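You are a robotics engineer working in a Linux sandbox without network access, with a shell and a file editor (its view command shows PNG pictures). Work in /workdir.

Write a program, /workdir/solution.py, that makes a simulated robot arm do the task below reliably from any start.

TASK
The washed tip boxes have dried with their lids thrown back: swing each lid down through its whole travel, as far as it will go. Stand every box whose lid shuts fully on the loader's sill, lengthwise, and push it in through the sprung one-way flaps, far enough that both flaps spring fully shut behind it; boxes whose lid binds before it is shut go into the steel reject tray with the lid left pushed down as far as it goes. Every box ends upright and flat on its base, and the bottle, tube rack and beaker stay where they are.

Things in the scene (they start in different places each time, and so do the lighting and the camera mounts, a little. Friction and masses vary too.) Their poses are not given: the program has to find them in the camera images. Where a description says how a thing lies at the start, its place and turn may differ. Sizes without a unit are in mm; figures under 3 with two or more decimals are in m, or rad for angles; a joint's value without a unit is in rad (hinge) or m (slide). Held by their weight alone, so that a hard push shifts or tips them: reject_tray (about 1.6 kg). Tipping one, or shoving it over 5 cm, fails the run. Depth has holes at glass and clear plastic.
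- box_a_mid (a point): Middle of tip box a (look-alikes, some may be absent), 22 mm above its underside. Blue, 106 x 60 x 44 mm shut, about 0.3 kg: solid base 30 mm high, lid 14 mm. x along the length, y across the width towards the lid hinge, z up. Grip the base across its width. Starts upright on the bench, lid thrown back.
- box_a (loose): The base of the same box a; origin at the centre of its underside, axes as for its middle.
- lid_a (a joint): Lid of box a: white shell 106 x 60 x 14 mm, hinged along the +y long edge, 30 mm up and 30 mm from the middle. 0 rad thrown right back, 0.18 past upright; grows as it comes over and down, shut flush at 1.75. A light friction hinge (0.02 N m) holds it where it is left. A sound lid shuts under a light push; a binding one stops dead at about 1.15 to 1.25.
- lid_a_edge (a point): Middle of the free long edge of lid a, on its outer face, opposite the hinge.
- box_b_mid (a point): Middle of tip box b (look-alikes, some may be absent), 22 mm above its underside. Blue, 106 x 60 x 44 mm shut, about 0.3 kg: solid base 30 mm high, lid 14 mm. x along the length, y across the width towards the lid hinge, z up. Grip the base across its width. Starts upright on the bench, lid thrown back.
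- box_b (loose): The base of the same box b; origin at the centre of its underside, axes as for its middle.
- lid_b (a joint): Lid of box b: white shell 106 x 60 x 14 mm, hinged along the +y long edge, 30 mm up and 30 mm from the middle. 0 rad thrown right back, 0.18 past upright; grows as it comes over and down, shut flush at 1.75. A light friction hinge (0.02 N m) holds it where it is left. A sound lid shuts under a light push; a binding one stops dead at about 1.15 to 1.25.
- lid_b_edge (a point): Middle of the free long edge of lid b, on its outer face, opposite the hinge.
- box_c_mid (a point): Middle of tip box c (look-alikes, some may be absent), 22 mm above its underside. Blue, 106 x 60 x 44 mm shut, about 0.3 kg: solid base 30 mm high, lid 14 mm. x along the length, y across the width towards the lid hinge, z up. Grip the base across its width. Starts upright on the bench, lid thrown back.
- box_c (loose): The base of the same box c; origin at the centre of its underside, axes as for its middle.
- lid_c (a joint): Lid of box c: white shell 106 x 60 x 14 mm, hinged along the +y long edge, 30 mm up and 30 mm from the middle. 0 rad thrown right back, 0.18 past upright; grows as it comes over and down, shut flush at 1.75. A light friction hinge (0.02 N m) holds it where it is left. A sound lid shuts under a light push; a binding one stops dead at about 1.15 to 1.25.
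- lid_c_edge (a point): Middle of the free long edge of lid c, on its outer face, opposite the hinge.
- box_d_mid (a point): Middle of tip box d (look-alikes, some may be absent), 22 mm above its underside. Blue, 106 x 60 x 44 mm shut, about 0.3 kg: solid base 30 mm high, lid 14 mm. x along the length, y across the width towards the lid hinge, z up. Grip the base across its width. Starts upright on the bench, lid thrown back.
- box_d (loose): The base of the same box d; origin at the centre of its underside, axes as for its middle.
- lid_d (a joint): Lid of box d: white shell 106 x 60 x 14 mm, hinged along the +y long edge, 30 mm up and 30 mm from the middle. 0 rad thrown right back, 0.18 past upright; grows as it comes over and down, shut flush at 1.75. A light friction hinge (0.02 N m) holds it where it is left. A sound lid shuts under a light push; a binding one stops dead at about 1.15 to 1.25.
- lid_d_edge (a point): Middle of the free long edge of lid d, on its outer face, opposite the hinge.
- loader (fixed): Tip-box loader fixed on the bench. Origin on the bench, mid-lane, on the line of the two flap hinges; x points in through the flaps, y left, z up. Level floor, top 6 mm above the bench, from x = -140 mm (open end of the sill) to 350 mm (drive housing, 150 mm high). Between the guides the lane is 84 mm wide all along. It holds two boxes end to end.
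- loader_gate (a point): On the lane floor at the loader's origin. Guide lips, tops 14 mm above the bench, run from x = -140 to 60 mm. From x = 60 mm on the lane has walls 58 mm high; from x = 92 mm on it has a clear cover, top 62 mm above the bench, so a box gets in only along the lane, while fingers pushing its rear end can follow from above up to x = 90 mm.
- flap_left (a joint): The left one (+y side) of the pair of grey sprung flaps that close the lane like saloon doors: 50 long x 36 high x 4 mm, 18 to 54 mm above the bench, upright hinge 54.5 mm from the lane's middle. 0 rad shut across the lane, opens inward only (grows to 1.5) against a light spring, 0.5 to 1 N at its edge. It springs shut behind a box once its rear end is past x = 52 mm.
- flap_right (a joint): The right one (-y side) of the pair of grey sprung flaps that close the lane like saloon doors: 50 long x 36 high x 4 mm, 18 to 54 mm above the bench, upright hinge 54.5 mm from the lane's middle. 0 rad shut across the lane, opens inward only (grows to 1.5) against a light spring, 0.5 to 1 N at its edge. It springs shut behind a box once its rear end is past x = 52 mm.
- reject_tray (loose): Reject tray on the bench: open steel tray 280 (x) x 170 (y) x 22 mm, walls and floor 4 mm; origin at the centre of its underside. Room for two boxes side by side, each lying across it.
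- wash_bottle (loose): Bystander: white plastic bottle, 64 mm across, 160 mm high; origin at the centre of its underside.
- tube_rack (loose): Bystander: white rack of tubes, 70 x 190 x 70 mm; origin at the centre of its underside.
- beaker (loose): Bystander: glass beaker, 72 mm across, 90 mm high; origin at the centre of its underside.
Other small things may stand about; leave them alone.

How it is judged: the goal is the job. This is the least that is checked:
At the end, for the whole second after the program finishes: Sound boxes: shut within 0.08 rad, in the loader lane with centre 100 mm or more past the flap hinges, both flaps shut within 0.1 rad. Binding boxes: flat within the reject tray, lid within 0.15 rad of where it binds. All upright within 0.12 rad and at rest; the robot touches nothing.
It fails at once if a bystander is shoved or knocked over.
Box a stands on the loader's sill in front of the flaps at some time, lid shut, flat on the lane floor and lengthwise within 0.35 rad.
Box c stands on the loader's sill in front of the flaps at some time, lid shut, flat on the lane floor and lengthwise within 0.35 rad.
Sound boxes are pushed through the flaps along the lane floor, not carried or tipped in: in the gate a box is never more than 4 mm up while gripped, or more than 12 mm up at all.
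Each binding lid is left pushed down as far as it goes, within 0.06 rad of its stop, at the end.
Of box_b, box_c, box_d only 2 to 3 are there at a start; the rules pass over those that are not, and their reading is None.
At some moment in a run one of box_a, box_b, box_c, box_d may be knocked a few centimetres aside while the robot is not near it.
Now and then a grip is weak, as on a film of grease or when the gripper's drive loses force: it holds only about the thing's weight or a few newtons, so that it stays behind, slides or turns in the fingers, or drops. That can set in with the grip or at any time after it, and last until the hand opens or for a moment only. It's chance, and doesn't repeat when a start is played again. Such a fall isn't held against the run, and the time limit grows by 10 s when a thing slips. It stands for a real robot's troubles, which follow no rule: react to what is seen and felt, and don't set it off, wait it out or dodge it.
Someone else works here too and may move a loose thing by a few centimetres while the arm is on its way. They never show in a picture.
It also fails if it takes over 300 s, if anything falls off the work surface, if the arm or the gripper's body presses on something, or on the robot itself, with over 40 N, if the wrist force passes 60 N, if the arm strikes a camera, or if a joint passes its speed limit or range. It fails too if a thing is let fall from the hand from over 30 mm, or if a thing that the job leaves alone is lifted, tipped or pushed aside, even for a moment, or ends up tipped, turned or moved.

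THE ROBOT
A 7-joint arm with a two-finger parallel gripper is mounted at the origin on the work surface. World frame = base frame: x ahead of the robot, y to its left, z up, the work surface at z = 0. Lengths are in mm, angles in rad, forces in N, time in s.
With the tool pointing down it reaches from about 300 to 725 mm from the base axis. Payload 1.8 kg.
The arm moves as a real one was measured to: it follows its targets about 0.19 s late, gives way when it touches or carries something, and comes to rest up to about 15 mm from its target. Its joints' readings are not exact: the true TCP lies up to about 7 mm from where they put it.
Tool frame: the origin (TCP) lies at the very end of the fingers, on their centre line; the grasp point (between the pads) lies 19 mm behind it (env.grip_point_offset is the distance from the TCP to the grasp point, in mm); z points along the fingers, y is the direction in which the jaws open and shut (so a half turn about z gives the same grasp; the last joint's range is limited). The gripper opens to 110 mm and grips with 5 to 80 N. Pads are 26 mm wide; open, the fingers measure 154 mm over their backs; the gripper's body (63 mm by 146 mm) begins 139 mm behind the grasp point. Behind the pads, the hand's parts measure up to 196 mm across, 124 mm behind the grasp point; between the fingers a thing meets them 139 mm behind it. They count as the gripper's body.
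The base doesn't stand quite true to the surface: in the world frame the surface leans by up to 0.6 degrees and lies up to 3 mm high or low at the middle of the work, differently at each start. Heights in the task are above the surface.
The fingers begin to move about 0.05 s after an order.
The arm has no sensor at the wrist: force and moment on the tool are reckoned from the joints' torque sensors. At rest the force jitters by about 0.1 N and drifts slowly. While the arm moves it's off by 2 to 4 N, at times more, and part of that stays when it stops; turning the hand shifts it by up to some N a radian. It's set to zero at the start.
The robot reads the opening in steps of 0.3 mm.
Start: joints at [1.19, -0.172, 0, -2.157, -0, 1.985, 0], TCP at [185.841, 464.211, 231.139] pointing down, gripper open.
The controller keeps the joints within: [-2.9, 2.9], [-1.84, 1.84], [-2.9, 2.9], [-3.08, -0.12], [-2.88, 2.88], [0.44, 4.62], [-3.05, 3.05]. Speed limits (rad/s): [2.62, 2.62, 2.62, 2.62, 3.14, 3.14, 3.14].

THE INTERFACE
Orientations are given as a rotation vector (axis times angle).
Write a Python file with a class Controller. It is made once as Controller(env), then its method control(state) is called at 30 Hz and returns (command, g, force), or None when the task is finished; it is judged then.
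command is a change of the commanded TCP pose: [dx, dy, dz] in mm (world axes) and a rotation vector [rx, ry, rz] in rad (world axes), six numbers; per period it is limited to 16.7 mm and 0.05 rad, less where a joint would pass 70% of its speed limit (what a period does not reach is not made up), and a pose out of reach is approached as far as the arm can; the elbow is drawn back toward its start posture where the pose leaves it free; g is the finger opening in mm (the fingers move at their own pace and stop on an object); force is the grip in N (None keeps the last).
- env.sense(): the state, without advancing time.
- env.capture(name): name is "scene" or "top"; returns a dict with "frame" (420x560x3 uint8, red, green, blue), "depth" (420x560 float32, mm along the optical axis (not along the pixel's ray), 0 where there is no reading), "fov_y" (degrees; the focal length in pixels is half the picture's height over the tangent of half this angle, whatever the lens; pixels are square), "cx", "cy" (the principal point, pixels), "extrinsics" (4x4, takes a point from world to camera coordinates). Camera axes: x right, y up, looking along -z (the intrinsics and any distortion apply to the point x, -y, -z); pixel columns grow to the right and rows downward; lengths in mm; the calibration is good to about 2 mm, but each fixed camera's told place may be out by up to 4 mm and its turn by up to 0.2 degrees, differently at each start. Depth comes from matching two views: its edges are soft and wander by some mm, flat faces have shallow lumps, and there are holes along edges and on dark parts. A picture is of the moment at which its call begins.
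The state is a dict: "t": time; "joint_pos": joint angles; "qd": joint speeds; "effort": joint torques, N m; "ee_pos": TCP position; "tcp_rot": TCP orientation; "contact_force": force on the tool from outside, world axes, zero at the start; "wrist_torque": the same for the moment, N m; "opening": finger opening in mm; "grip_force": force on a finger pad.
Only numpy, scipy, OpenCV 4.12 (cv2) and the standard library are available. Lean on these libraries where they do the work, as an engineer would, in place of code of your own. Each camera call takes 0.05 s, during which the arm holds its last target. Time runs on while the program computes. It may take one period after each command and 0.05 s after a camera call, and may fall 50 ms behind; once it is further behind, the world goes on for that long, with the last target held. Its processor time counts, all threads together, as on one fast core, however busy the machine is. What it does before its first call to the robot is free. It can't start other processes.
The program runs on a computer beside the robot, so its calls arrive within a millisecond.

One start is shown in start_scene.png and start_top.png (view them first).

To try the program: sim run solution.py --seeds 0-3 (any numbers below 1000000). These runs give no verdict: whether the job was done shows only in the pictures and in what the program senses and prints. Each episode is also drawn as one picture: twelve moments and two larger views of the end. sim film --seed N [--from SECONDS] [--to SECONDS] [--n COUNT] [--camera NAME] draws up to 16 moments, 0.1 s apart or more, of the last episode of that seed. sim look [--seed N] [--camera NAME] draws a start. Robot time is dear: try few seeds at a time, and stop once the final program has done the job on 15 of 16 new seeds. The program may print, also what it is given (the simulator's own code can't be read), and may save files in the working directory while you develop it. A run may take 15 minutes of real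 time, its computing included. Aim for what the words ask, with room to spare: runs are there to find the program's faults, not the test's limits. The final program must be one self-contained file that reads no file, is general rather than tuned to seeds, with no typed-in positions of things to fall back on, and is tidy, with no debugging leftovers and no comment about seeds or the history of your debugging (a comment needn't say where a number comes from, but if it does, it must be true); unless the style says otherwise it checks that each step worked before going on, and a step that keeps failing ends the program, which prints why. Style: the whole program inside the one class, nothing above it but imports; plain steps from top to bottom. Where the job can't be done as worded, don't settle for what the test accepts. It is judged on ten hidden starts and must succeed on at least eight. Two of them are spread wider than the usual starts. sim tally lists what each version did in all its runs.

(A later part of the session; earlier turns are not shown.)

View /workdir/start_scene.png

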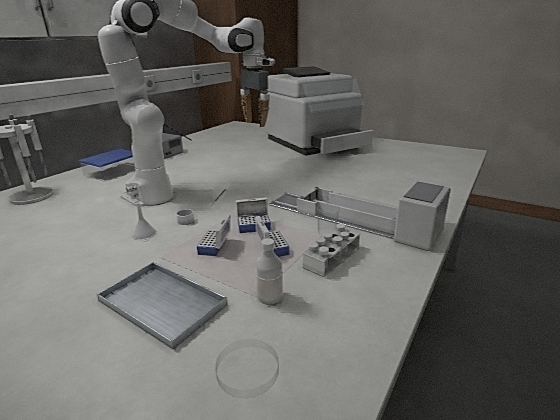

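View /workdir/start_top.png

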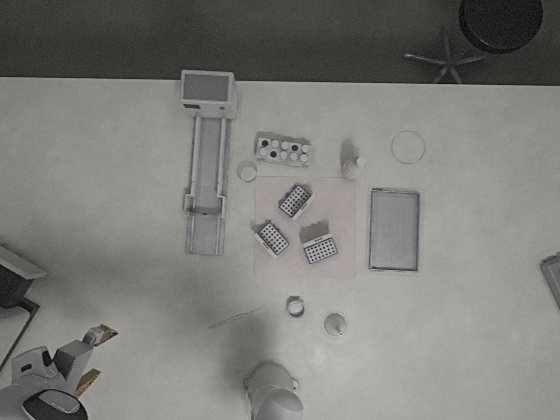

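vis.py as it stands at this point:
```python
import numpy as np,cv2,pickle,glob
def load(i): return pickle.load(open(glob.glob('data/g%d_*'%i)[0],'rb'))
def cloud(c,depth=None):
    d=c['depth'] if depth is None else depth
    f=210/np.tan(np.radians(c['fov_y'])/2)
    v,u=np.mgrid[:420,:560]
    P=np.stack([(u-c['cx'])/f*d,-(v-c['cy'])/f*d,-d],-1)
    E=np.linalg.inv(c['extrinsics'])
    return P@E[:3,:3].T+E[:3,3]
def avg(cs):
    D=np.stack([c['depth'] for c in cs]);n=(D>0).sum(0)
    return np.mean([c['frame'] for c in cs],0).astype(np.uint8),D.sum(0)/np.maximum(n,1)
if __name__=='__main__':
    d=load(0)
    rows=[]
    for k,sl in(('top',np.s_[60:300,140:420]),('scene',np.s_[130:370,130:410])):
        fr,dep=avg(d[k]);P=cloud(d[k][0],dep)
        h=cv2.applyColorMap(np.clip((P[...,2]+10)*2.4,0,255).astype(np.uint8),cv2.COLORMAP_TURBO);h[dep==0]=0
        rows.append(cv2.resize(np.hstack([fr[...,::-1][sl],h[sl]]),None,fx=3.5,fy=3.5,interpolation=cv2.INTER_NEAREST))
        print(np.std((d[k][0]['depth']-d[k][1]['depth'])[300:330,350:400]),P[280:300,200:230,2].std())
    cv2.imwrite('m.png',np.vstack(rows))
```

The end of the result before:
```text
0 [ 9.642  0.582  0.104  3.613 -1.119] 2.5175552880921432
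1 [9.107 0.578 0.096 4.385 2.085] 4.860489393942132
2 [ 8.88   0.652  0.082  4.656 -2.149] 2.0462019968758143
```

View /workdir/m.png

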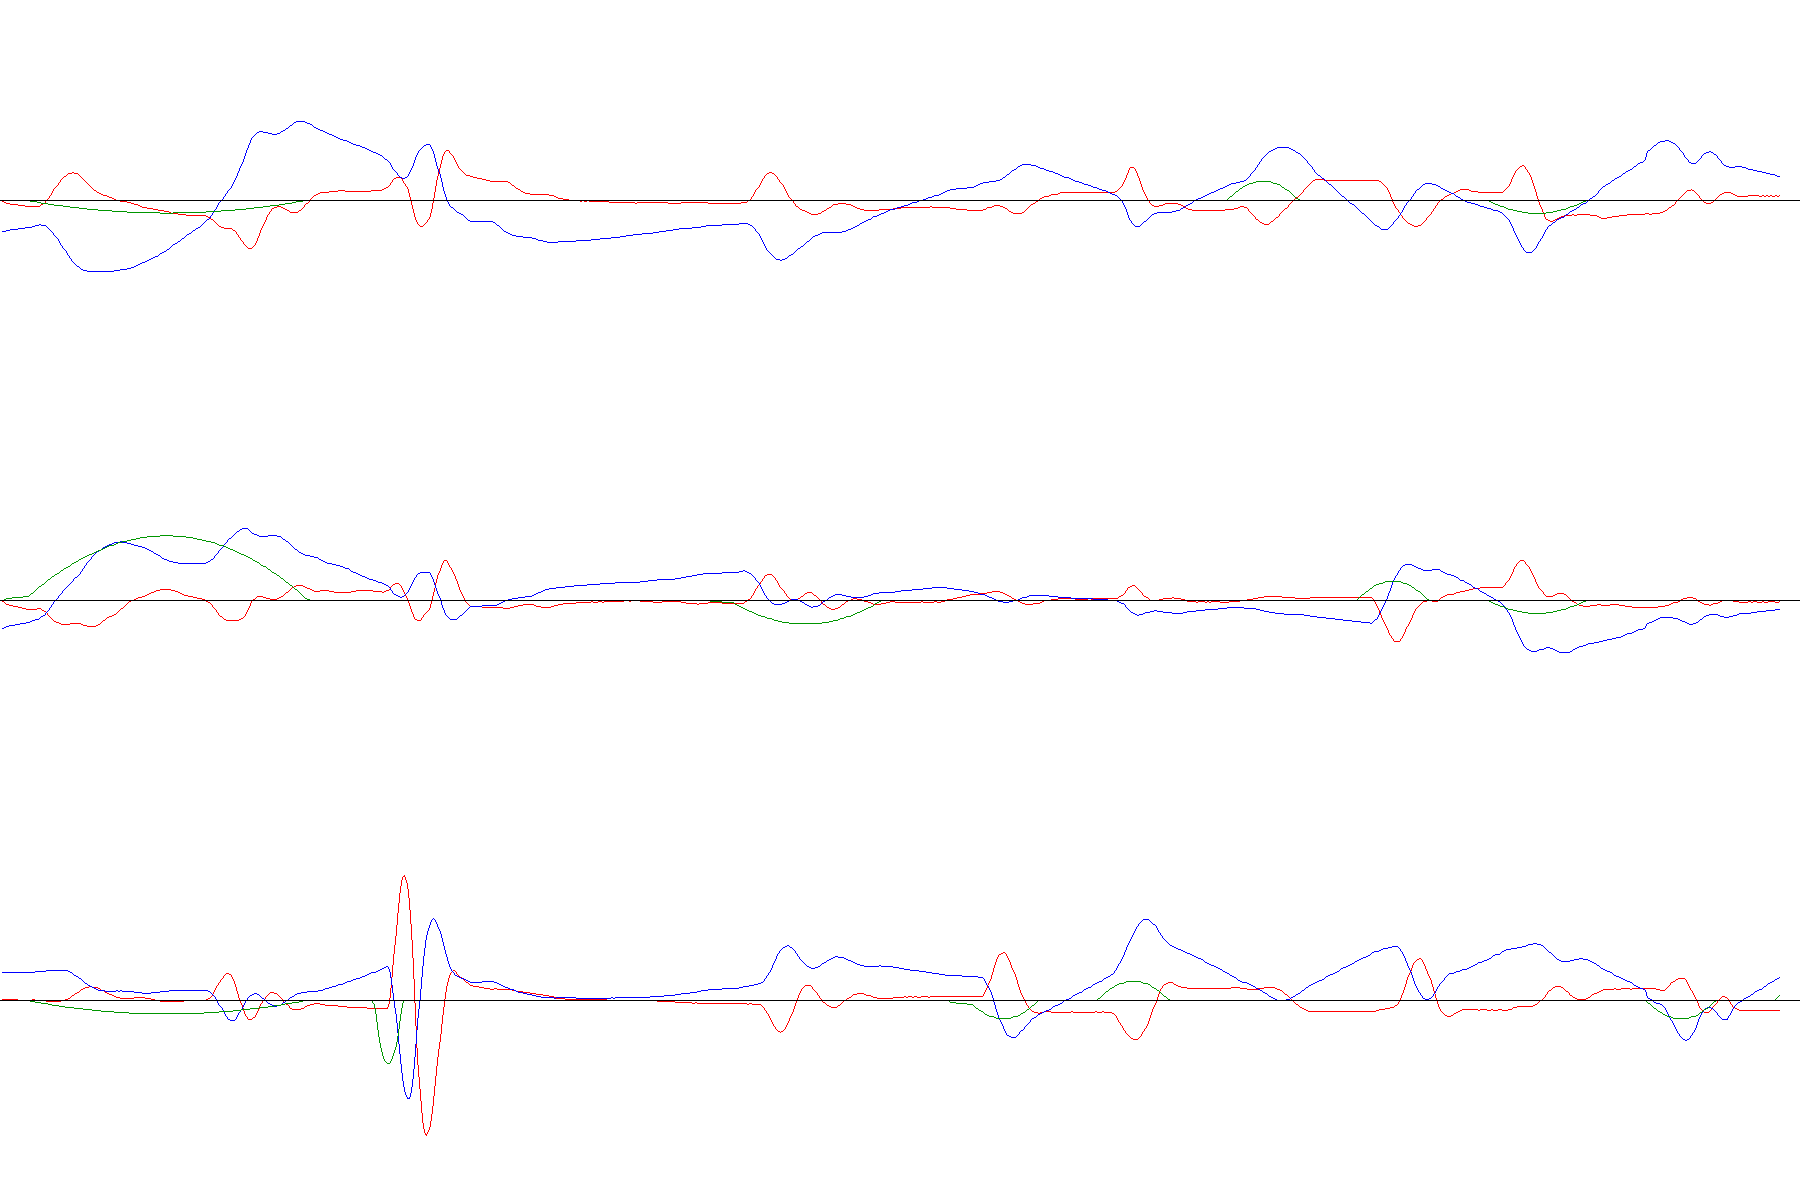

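```bash
cd /workdir; cat > v4.py <<'E'
from vis import *
from scipy import ndimage as ni
acc=[];cols=[];S=[]
for i in range(16):
    d=load(i);c0=d['top'][0]
    fr,dep=avg(d['top']);P=cloud(c0,dep)
    m=(dep>0)&(abs(P[...,2])<25)&(P[...,0]>200)&(P[...,0]<850)&(abs(P[...,1])<500)
    Q=P[m];A=np.c_[Q[:,:2],np.ones(len(Q))];w=np.ones(len(Q),bool)
    for t in(10,5,3,3):
        c=np.linalg.lstsq(A[w],Q[w,2],rcond=None)[0];w=abs(A@c-Q[:,2])<t
    P[...,2]-=P[...,:2]@c[:2]+c[2]
    hole=np.mean([x['depth']==0 for x in d['top']],0)>.5
    l,n=ni.label(ni.binary_opening(hole,np.ones((5,5))));k=np.argmax(np.bincount(l.ravel())[1:])+1
    o=np.linalg.inv(c0['extrinsics'])[:3,3];ray=cloud(c0,np.ones_like(dep))-o
    r=ray[l==k];xy=(o+r*((62+c@[650,300,1]-o[2])/r[:,2:]))[:,:2]
    mu=xy.mean(0);ax=np.linalg.eigh(np.cov(xy.T))[1][:,1];ax*=np.sign(ax[0]);ay=np.array([-ax[1],ax[0]])
    s=(xy-mu)@ax;t=(xy-mu)@ay
    org=mu+ax*(np.percentile(s,.7)-92)
    print(i,org.round(),np.arctan2(ax[1],ax[0]).round(3),np.ptp(s).round(),np.ptp(t).round())
    Q=P[dep>0];L=np.c_[(Q[:,:2]-org)@ax,(Q[:,:2]-org)@ay,Q[:,2]]
    acc.append(L[(L[:,0]>-170)&(L[:,0]<500)&(abs(L[:,1])<110)&(L[:,2]>-10)])
    cols.append(fr[60:310,140:440,::-1])
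L=np.vstack(acc)
img=np.zeros((1150,2010,3),np.uint8)
col=cv2.applyColorMap(np.clip(L[:,2]*3.5+10,0,255).astype(np.uint8),cv2.COLORMAP_TURBO)[:,0]
for j in np.argsort(L[:,2]):
    cv2.circle(img,(int((L[j,0]+170)*3),int(330-L[j,1]*3)),2,col[j].tolist(),-1)
    img[min(1149,int(1130-L[j,2]*3))-0,int((L[j,0]+170)*3)]=255
for x in range(-150,500,50): cv2.line(img,((x+170)*3,0),((x+170)*3,1150),(128,128,128));cv2.putText(img,str(x),((x+170)*3,680),0,.6,(255,255,255))
for y in (-100,-50,0,50,100): cv2.line(img,(0,330-3*y),(2010,330-3*y),(128,128,128))
for z in (0,50,100): cv2.line(img,(0,1130-3*z),(2010,1130-3*z),(128,128,128))
cv2.imwrite('m.png',img)
cv2.imwrite('m2.png',cv2.resize(np.vstack([np.hstack(cols[i:i+4]) for i in(0,4,8,12)]),None,fx=1.6,fy=1.6))
E
python3 v4.py
```

View /workdir/m.png

View /workdir/m2.png

```text
0 [580. 328.] -0.092 258.0 97.0
1 [495. 286.] 0.272 257.0 97.0
2 [458. 312.] -0.06 257.0 97.0
3 [581. 353.] 0.137 260.0 97.0
4 [522. 259.] -0.071 257.0 97.0
5 [504. 241.] 0.005 256.0 94.0
6 [547. 343.] 0.053 258.0 97.0
7 [581. 206.] -0.007 258.0 97.0
8 [513. 196.] 0.209 258.0 96.0
9 [572. 254.] 0.204 257.0 96.0
10 [532. 297.] -0.044 257.0 97.0
11 [448. 213.] -0.085 257.0 96.0
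12 [474. 286.] -0.028 258.0 97.0
13 [530. 253.] -0.004 254.0 94.0
14 [549. 375.] 0.24 259.0 97.0
15 [500. 204.] -0.078 257.0 96.0
```

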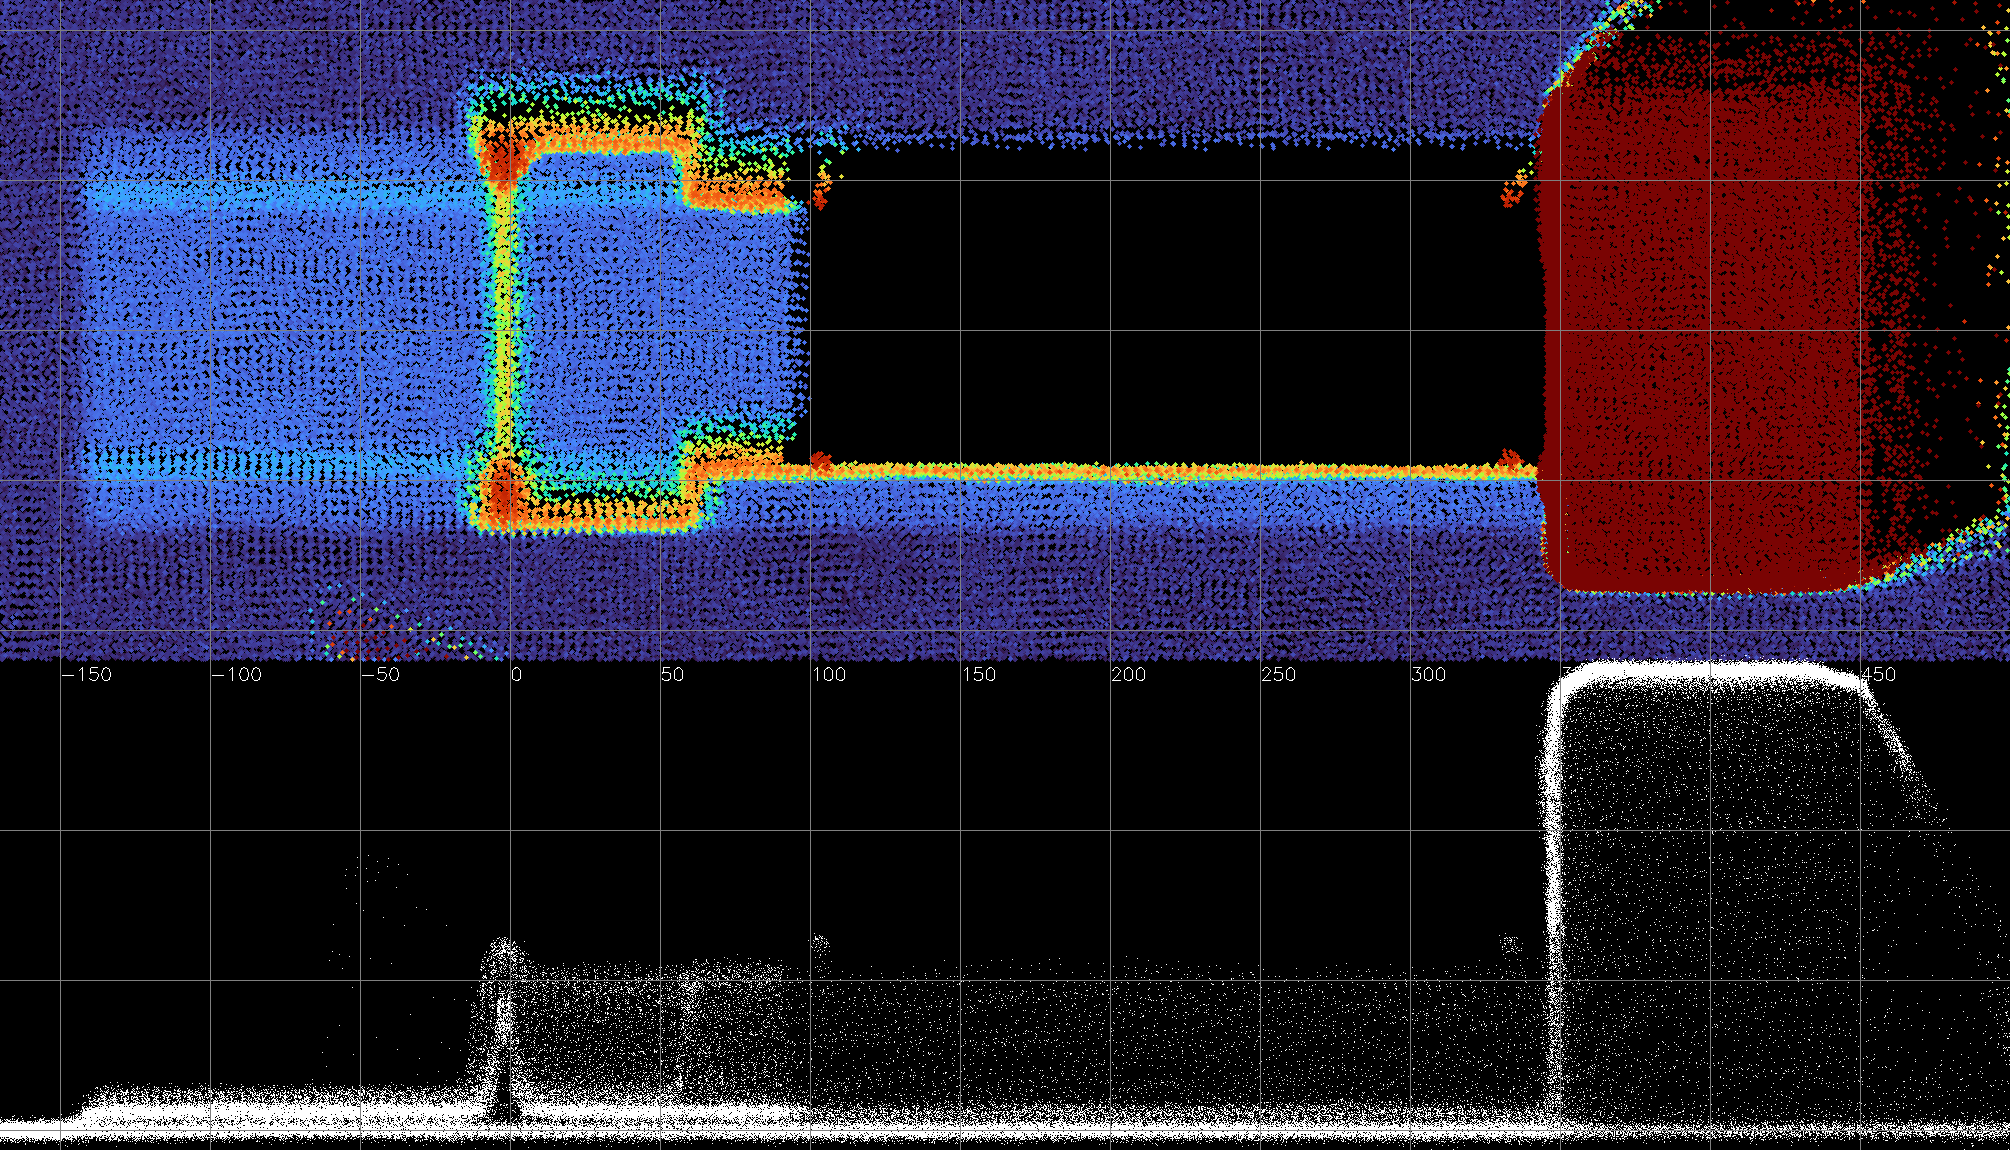

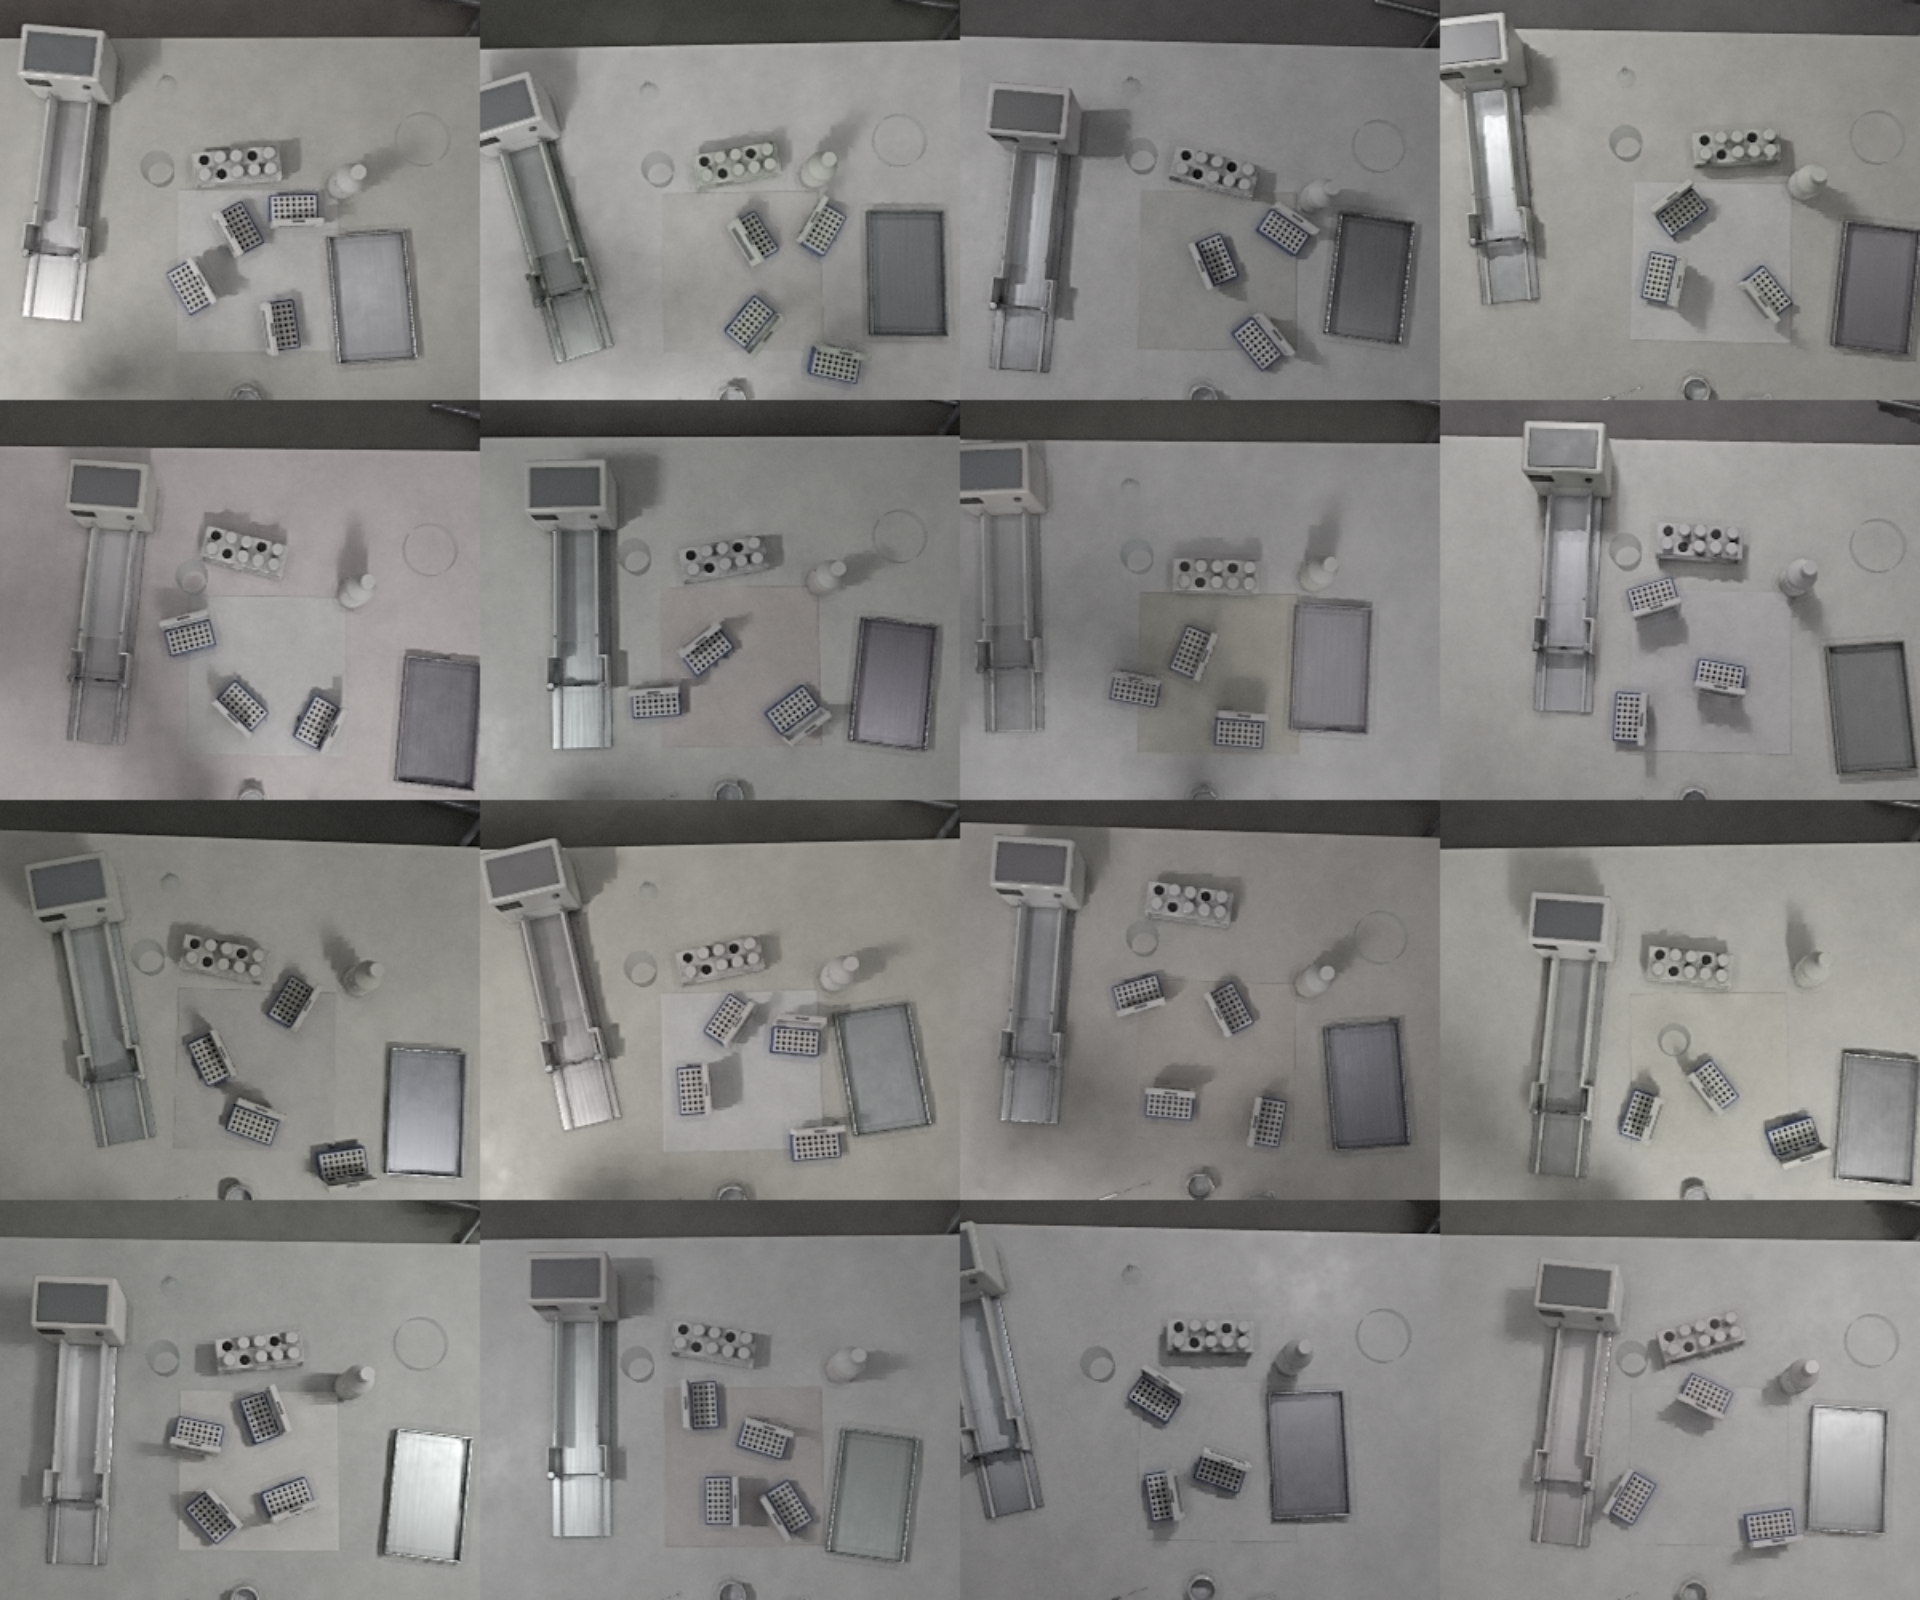

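```bash
cd /workdir; cat > per.py <<'E'
from collections import deque
from types import SimpleNamespace

import cv2
import numpy as np
from scipy import ndimage
from scipy.optimize import least_squares, minimize
from scipy.spatial.transform import Rotation


class Controller:
    THROWN_BACK = 1.75
    SILL, TRAY_FLOOR = 6.0, 4.0
    MAP_CORNER, MAP_CELL, MAP_SIZE = np.array([150.0, -700.0]), 4.0, (190, 350)

    def __init__(self, env):
        self.env = env
        self.bench = np.zeros(3)

    # ------------------------------------------------------------------ geometry

    @staticmethod
    def local(points, frame):
        """Bench x, y of points in a frame (x, y, yaw)."""
        c, s = np.cos(frame[2]), np.sin(frame[2])
        return (np.asarray(points)[..., :2] - frame[:2]) @ np.array([[c, -s], [s, c]])

    @staticmethod
    def placed(points, frame):
        """The inverse of local()."""
        c, s = np.cos(frame[2]), np.sin(frame[2])
        return np.asarray(points) @ np.array([[c, s], [-s, c]]) + frame[:2]

    @staticmethod
    def box_blocks(lid, floor=0.0):
        """A box as blocks (pivot, roll about it, low corner, high corner); lid is 0 when shut."""
        return [((0, 0, floor), 0.0, (-54, -31, 0), (54, 31, 30)),
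                ((0, 30, floor + 30), -lid, (-54, -61, -1), (54, 1, 14.5))]

    @staticmethod
    def tray_blocks():
        return [((0, 0, 0), 0.0, low, high) for low, high in (
            ((-140, -85, 0), (140, 85, 4)),
            ((-140, -85, 0), (-136, 85, 22)), ((136, -85, 0), (140, 85, 22)),
            ((-140, -85, 0), (140, -81, 22)), ((-140, 81, 0), (140, 85, 22)))]

    def cast(self, origin, rays, frame, blocks):
        """Height at which each ray first meets the blocks standing at frame, 0 if it misses."""
        start = np.dstack([self.local(origin, frame)[..., 0], self.local(origin, frame)[..., 1],
                           origin[..., 2]])
        along = np.dstack([self.local(rays, np.array([0, 0, frame[2]])), rays[..., 2]])
        height = np.zeros(np.broadcast_shapes(start.shape, along.shape)[:2])
        for pivot, roll, low, high in blocks:
            turn = Rotation.from_euler("x", roll).as_matrix()
            o, d = (start - pivot) @ turn, along @ turn + 1e-9
            a, b = (low - o) / d, (high - o) / d
            near, far = np.minimum(a, b), np.maximum(a, b)
            enter = np.maximum(np.maximum(near[..., 0], near[..., 1]), near[..., 2])
            leave = np.minimum(np.minimum(far[..., 0], far[..., 1]), far[..., 2])
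            height = np.maximum(height, (enter < leave) * (start[..., 2] + enter * along[..., 2]))
        return height

    # ------------------------------------------------------------------ seeing

    def view(self, camera, count):
        """Average some depth pictures and turn them into points above the bench."""
        shots = [self.env.capture(camera) for _ in range(count)]
        depths = np.stack([shot["depth"] for shot in shots])
        readings = (depths > 0).sum(0)
        depth = depths.sum(0) / np.maximum(readings, 1)
        shot = shots[0]
        row, col = np.indices(depth.shape)
        focal = depth.shape[0] / 2 / np.tan(np.radians(shot["fov_y"]) / 2)
        pose = np.linalg.inv(shot["extrinsics"])
        pose[2] -= self.bench[0] * pose[0] + self.bench[1] * pose[1] + self.bench[2] * pose[3]
        rays = np.dstack([(col - shot["cx"]) / focal, (shot["cy"] - row) / focal,
                          -np.ones(depth.shape)]) @ pose[:3, :3].T
        points = pose[:3, 3] + rays * depth[..., None]
        hole = 2 * readings <= count
        arm = ndimage.binary_dilation(~hole & (points[..., 2] > 180), iterations=4)
        return SimpleNamespace(origin=pose[:3, 3], rays=rays, depth=depth, points=points,
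                               hole=hole, arm=arm, valid=~hole & ~arm)

    @staticmethod
    def at_height(view, z):
        """Where each pixel's ray crosses the level z."""
        return view.origin[:2] + view.rays[..., :2] * (z - view.origin[2]) / view.rays[..., 2:]

    def find_bench(self):
        top = self.view("top", 4)
        points = top.points[top.valid]
        points = points[(np.abs(points - [520, 0, 0]) < [330, 520, 25]).all(1)]
        terms = np.column_stack([points[:, :2], np.ones(len(points))])
        flat = np.ones(len(points), bool)
        for band in (10, 5, 3, 3, 3):
            self.bench = np.linalg.lstsq(terms[flat], points[flat, 2], rcond=None)[0]
            flat = np.abs(terms @ self.bench - points[:, 2]) < band

    def find_loader(self, top):
        """The loader's frame, from the 257 x 96 mm hole that its clear cover leaves in the depth."""
        cover = self.at_height(top, 62)
        solid = ndimage.binary_opening(top.hole & (np.abs(cover - [650, 0]) < [450, 650]).all(-1),
                                       np.ones((15, 15)))
        labels, count = ndimage.label(solid)
        if not count:
            return None
        patch = cover[labels == 1 + np.argmax(np.bincount(labels.ravel())[1:])]
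        axis = np.linalg.eigh(np.cov(patch.T))[1][:, 1]
        guess = np.append(patch.mean(0), np.arctan2(axis[1], axis[0]))
        near = (np.abs(self.local(cover, guess)) < [180, 90]).all(-1)

        def mismatch(frame):
            inside = np.clip(([128.5, 48] - np.abs(self.local(cover[near], frame))) / 6 + 0.5, 0, 1)
            return inside.prod(1) - top.hole[near]

        fit = least_squares(mismatch, guess, x_scale=[1, 1, 0.01])
        if np.mean(np.abs(fit.fun)) > 0.12:
            return None
        frame = fit.x
        ends = [top.points[top.valid & (np.abs(self.local(top.points, frame) - [x, 0]) < 35).all(-1), 2]
                for x in (175, -175)]
        if ends[0].sum() < ends[1].sum():
            frame[2] += np.pi
        return np.append(self.placed([-220.0, 0.0], frame), np.angle(np.exp(1j * frame[2])))

    def height_map(self, top):
        points = top.points[top.valid]
        cells = np.round((points[:, :2] - self.MAP_CORNER) / self.MAP_CELL).astype(int)
        inside = ((cells >= 0) & (cells < self.MAP_SIZE)).all(1)
        heights = np.zeros(self.MAP_SIZE, np.float32)
        np.maximum.at(heights, tuple(cells[inside].T), points[inside, 2].astype(np.float32))
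        return ndimage.grey_closing(heights, 2)

    def template(self, blocks, yaw, radius):
        """Height map of the blocks turned by yaw."""
        steps = np.arange(-radius, radius + 1) * self.MAP_CELL
        origins = np.dstack(np.broadcast_arrays(steps[:, None], steps, 200.0))
        return self.cast(origins, np.array([[[0, 0, -1.0]]]), np.array([0, 0, yaw]),
                         blocks).astype(np.float32)

    def refine(self, top, guess, blocks_of, radius):
        """Fit x, y, yaw (and what follows them in guess) by drawing the model into the top view."""
        near = np.abs(self.at_height(top, 35) - guess[:2]).max(-1) < radius
        window = ndimage.find_objects(near.astype(np.uint8))[0]
        rays = cv2.resize(top.rays[window], None, fx=2, fy=2)
        seen, valid = top.points[window][..., 2], top.valid[window]

        def drawn(p):
            fine = self.cast(top.origin, rays, p[:3], blocks_of(p))
            return cv2.GaussianBlur(cv2.resize(fine, seen.shape[::-1], interpolation=cv2.INTER_AREA),
                                    (0, 0), 0.8)

        def errors(p):
            return (drawn(p) - seen)[valid]

        steps = np.array([1.0, 1.0, 0.02, 0.02])[:len(guess)]

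        def slopes(p):
            return np.column_stack([(errors(p + d) - errors(p - d)) / (2 * d.sum())
                                    for d in np.diag(steps)])

        fit = least_squares(errors, guess, slopes, x_scale=steps, loss="soft_l1", f_scale=4,
                            max_nfev=10, xtol=2e-4, ftol=1e-4)
        covered = drawn(fit.x) > 8
        pixels = np.zeros(top.valid.shape, bool)
        pixels[window] = covered
        misfit = np.abs(fit.fun[ndimage.binary_dilation(covered)[valid]])
        return fit.x, pixels, misfit.mean() if misfit.size else np.inf

    def find_tray(self, top, heights):
        low = np.where(heights < 26, heights, 0)
        best = (-np.inf, None)
        for yaw, shape in self.tray_templates:
            _, score, _, (col, row) = cv2.minMaxLoc(cv2.filter2D(low, -1, shape))
            if score > best[0]:
                best = (score, np.append(self.MAP_CORNER + self.MAP_CELL * np.array([row, col]), yaw))
        rim = SimpleNamespace(**vars(top))
        rim.valid = top.valid & ~ndimage.binary_dilation(top.points[..., 2] > 28, iterations=2)
        frame, _, misfit = self.refine(rim, best[1], lambda p: self.tray_blocks(), 175)
        return frame, misfit

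    def make_templates(self):
        self.tray_templates = []
        for yaw in np.radians(np.arange(-90, 90, 3)):
            shape = ndimage.gaussian_filter(self.template(self.tray_blocks(), yaw, 43), 1)
            self.tray_templates.append((yaw, shape - ndimage.gaussian_filter(shape, 3)))
        self.box_templates = []
        for lid in (0.0, 0.55, 1.15, self.THROWN_BACK):
            for yaw in np.radians(np.arange(0, 360 if lid else 180, 12)):
                shape = self.template(self.box_blocks(lid), yaw, 23)
                weight = ndimage.binary_dilation(shape > 0, iterations=3).astype(np.float32)
                self.box_templates.append((yaw, lid, cv2.GaussianBlur(shape, (0, 0), 0.8),
                                           weight / weight.sum()))

    def find_boxes(self, top, heights):
        heights = np.minimum(heights, 100)
        errors = np.array([cv2.filter2D(heights ** 2, -1, weight) + np.sum(weight * shape ** 2)
                           - 2 * cv2.filter2D(heights, -1, weight * shape)
                           for _, _, shape, weight in self.box_templates])
        best = errors.min(0)
        boxes = []
        for cell in np.argwhere((best == ndimage.minimum_filter(best, 21)) & (best < 22 ** 2)):
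            yaw, lid = self.box_templates[errors[:, cell[0], cell[1]].argmin()][:2]
            guess = np.append(self.MAP_CORNER + self.MAP_CELL * cell, [yaw, lid])
            fit, pixels, misfit = self.refine(top, guess, lambda p: self.box_blocks(p[3]), 95)
            boxes.append(SimpleNamespace(frame=fit[:3], lid=fit[3], pixels=pixels, misfit=misfit,
                                         coarse=best[tuple(cell)] ** .5))
        return boxes
E
cat > tper.py <<'E'
from vis import load
import per,time,numpy as np,cv2
cv2.setNumThreads(1)
class Env:
    def __init__(s,d): s.d=d;s.i=0
    def capture(s,k): s.i+=1;return s.d[k][s.i%4]
for i in range(16):
    c=per.Controller(Env(load(i)));c.make_templates()
    T=[time.process_time()]
    c.find_bench();top=c.view('top',4);L=c.find_loader(top);h=c.height_map(top);T.append(time.process_time())
    tr=c.find_tray(top,h);T.append(time.process_time());bs=c.find_boxes(top,h);T.append(time.process_time())
    print(i,L.round(3),tr[0].round(2),round(tr[1],1),np.diff(T).round(2))
    for b in bs: print('    ',b.frame.round(2),round(b.lid,2),round(b.misfit,1),round(float(b.coarse),1))
E
OMP_NUM_THREADS=1 python3 tper.py
```

```text
0 [ 5.78909e+02  3.28593e+02 -9.30000e-02] [ 4.8232e+02 -3.5908e+02  6.0000e-02] 2.2 [0.18 0.51 1.17]
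     [ 4.2466e+02 -1.7364e+02  1.2000e-01] 1.73 6.7 12.0
     [501.06  43.25   3.66] 1.68 4.9 10.9
     [ 6.3809e+02 -8.0970e+01  4.9000e-01] 1.67 5.2 11.8
     [ 679.48 -191.27    1.59] 1.62 3.5 12.2
     [767.1  -30.29   4.81] 0.33 11.1 17.3
     [ 772.68 -103.18    4.81] 0.39 10.3 17.4
1 [4.93977e+02 2.83870e+02 2.79000e-01] [ 5.2637e+02 -4.7745e+02 -2.0000e-02] 2.2 [0.18 0.43 1.42]
     [ 325.33 -304.93    4.48] 1.58 2.9 14.1
     [ 421.34 -125.13    2.41] 1.56 5.9 12.2
     [ 623.01 -293.72    5.71] 1.67 3.1 12.7
     [ 6.2240e+02 -1.5694e+02  5.3000e-01] 1.88 11.3 14.5
     [772.55 -65.79   1.76] 0.39 10.6 17.0
     [ 778.84 -135.23    4.85] 0.32 10.2 16.9
2 [ 4.57094e+02  3.12670e+02 -6.40000e-02] [ 5.3351e+02 -4.5836e+02 -1.3000e-01] 2.0 [0.2  0.48 1.16]
     [ 386.88 -205.53    3.84] 1.55 5.3 11.9
     [ 5.6667e+02 -1.0860e+02  4.1000e-01] 1.64 3.8 11.4
     [ 634.3  -263.3     4.12] 1.37 4.6 15.4
     [ 755.65 -136.6     4.49] 0.34 10.2 17.5
     [775.33 -68.49   1.38] 0.41 11.2 17.7
3 [5.80377e+02 3.52957e+02 1.33000e-01] [ 4.9258e+02 -4.8650e+02 -1.0000e-01] 2.1 [0.19 0.35 1.07]
     [ 485.71 -249.66    0.75] 1.76 8.9 13.5
     [503.28  -3.76   2.95] 1.65 4.4 8.7
     [653.07 -44.91   5.39] 1.49 4.3 15.6
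     [ 795.11 -127.7     4.81] 0.33 10.4 17.1
     [ 800.92 -202.39    4.8 ] 0.37 11.0 18.0
4 [ 5.20214e+02  2.59008e+02 -7.30000e-02] [ 4.3543e+02 -4.9646e+02 -1.0000e-01] 2.3 [0.15 0.42 1.1 ]
     [ 433.33 -227.14    2.64] 1.39 3.3 15.8
     [466.33 -60.72   0.8 ] 1.53 3.7 12.3
     [621.22  59.1    5.  ] 1.5 4.6 13.8
     [803.96 -95.67   4.47] 0.35 10.2 17.0
     [820.95 -27.23   4.47] 0.32 10.7 17.9
5 [5.02808e+02 2.41239e+02 2.00000e-03] [ 4.9435e+02 -4.5620e+02 -1.4000e-01] 2.2 [0.21 0.49 1.03]
     [ 438.82 -227.65    2.18] 1.66 5.6 13.5
     [450.12  71.86   4.77] 1.63 7.3 11.1
     [569.67 -41.77   5.35] 1.44 3.7 12.8
     [ 780.39 -113.93    4.88] 0.38 9.9 17.3
     [774.09 -43.33   1.73] 0.4 10.8 17.0
6 [5.45869e+02 3.42864e+02 5.30000e-02] [ 5.5165e+02 -3.6706e+02 -5.0000e-02] 2.5 [0.15 0.35 1.11]
     [ 410.48 -163.19    4.64] 1.65 3.3 13.2
     [491.37  67.71   4.56] 1.64 7.0 10.4
     [585.87 -52.82   2.73] 1.52 2.6 10.6
     [ 751.1  -144.55    4.73] 0.39 10.5 17.8
     [756.29 -72.07   1.59] 0.39 12.1 17.7
7 [ 5.81021e+02  2.05818e+02 -6.00000e-03] [ 4.7060e+02 -4.6958e+02  1.0000e-01] 2.2 [0.15 0.38 1.03]
     [433.19  61.74   3.12] 1.57 2.9 9.8
     [ 537.85 -137.93    1.43] 1.66 7.2 11.2
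     [709.39  18.29   1.9 ] 1.79 6.5 10.0
     [ 821.48 -120.58    4.66] 0.34 10.1 18.2
     [829.68 -48.12   1.53] 0.42 11.6 17.9
8 [5.12379e+02 1.94870e+02 2.13000e-01] [ 4.5389e+02 -4.9880e+02 -4.0000e-02] 2.3 [0.19 0.43 1.34]
     [ 332.31 -311.19    1.74] 1.41 5.5 14.4
     [ 420.3  -109.63    4.36] 1.61 2.7 10.0
     [560.07 -11.33   3.6 ] 1.52 2.5 10.7
     [ 692.82 -189.42    2.62] 1.49 3.7 14.1
     [776.05 -75.18   4.53] 0.38 10.4 17.7
     [788.58  -5.94   4.55] 0.34 10.9 18.2
9 [5.70342e+02 2.52592e+02 2.08000e-01] [ 5.3980e+02 -4.2654e+02  1.2000e-01] 2.2 [0.14 0.39 1.11]
     [ 373.77 -271.22    4.78] 1.62 3.4 13.0
     [501.48   1.35   3.2 ] 1.54 3.3 10.7
     [ 608.95 -234.23    4.6 ] 1.64 6.1 11.7
     [664.88 -74.47   2.53] 1.66 8.0 11.5
     [788.7  -34.73   1.78] 0.41 11.3 16.8
     [ 796.38 -106.94    4.91] 0.37 10.8 18.2
10 [ 5.30822e+02  2.97371e+02 -4.30000e-02] [ 4.9157e+02 -4.5658e+02  9.0000e-02] 2.2 [0.14 0.34 1.05]
     [ 4.0472e+02 -2.3742e+02 -1.4000e-01] 1.71 3.3 15.3
     [430.56 -12.11   4.65] 1.66 6.8 11.5
     [ 6.5685e+02 -1.4864e+02  5.1000e-01] 1.66 3.3 13.8
     [687.31  65.47   1.87] 1.63 3.7 11.9
     [ 9.0172e+02 -1.0001e+02 -3.0000e-02] 0.12 21.1 20.2
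11 [ 4.46562e+02  2.13325e+02 -8.70000e-02] [ 4.2714e+02 -4.8742e+02 -1.1000e-01] 2.2 [0.22 0.45 1.1 ]
     [ 385.83 -298.43    1.9 ] 1.59 5.7 12.6
     [439.09  41.19   2.8 ] 1.45 3.2 11.3
     [ 510.34 -134.51    0.65] 1.72 6.6 9.7
     [ 764.82 -109.6     4.59] 0.36 9.8 17.0
     [773.92 -37.65   4.6 ] 0.33 9.9 16.9
12 [ 4.73189e+02  2.85781e+02 -2.90000e-02] [ 4.8675e+02 -4.9141e+02 -1.2000e-01] 2.3 [0.16 0.43 1.31]
     [ 428.69 -192.23    5.04] 1.41 19.4 21.6
     [436.99  -5.08   3.84] 1.58 3.3 13.5
     [ 481.59 -174.91    1.92] 1.43 3.0 12.5
     [630.3   18.8    1.36] 1.73 7.4 12.3
     [ 658.05 -120.74    3.51] 1.52 6.0 13.6
     [799.61 -77.07   4.85] 0.29 10.6 17.3
     [ 806.89 -147.37    4.82] 0.36 10.9 17.3
13 [ 5.29190e+02  2.53494e+02 -5.00000e-03] [ 4.7534e+02 -4.0105e+02 -1.5000e-01] 2.3 [0.2  0.39 1.24]
     [ 451.07 -211.55    0.52] 1.65 3.4 14.0
     [467.23 -57.35   3.13] 1.5 3.8 12.0
     [ 598.55 -157.35    4.42] 1.43 2.6 11.8
     [ 6.8081e+02 -2.3410e+01  7.0000e-02] 1.58 4.2 11.0
     [811.5  -83.04   4.53] 0.37 10.7 17.5
     [824.67 -12.79   4.55] 0.32 11.1 18.4
14 [5.48971e+02 3.72757e+02 2.47000e-01] [ 5.5815e+02 -3.1307e+02  6.0000e-02] 2.2 [0.15 0.29 0.97]
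     [456.32  22.79   3.34] 1.68 8.1 11.2
     [ 504.69 -112.02    4.38] 1.6 5.7 10.6
     [678.31  29.22   4.15] 1.51 5.7 12.4
     [ 811.61 -121.52    4.73] 0.39 10.3 17.7
     [816.25 -51.32   1.55] 0.41 11.5 17.8
15 [ 4.98778e+02  2.05438e+02 -8.10000e-02] [ 5.3581e+02 -4.2364e+02 -4.0000e-02] 2.6 [0.14 0.35 0.97]
     [ 410.14 -248.71    1.72] 1.43 3.5 15.5
     [463.77  55.26   5.77] 1.49 2.9 14.3
     [ 700.22 -107.96    1.13] 1.68 3.6 15.2
     [819.51 -56.06   1.92] 0.37 11.0 17.4
     [ 836.99 -126.59    5.01] 0.35 10.5 17.4
```

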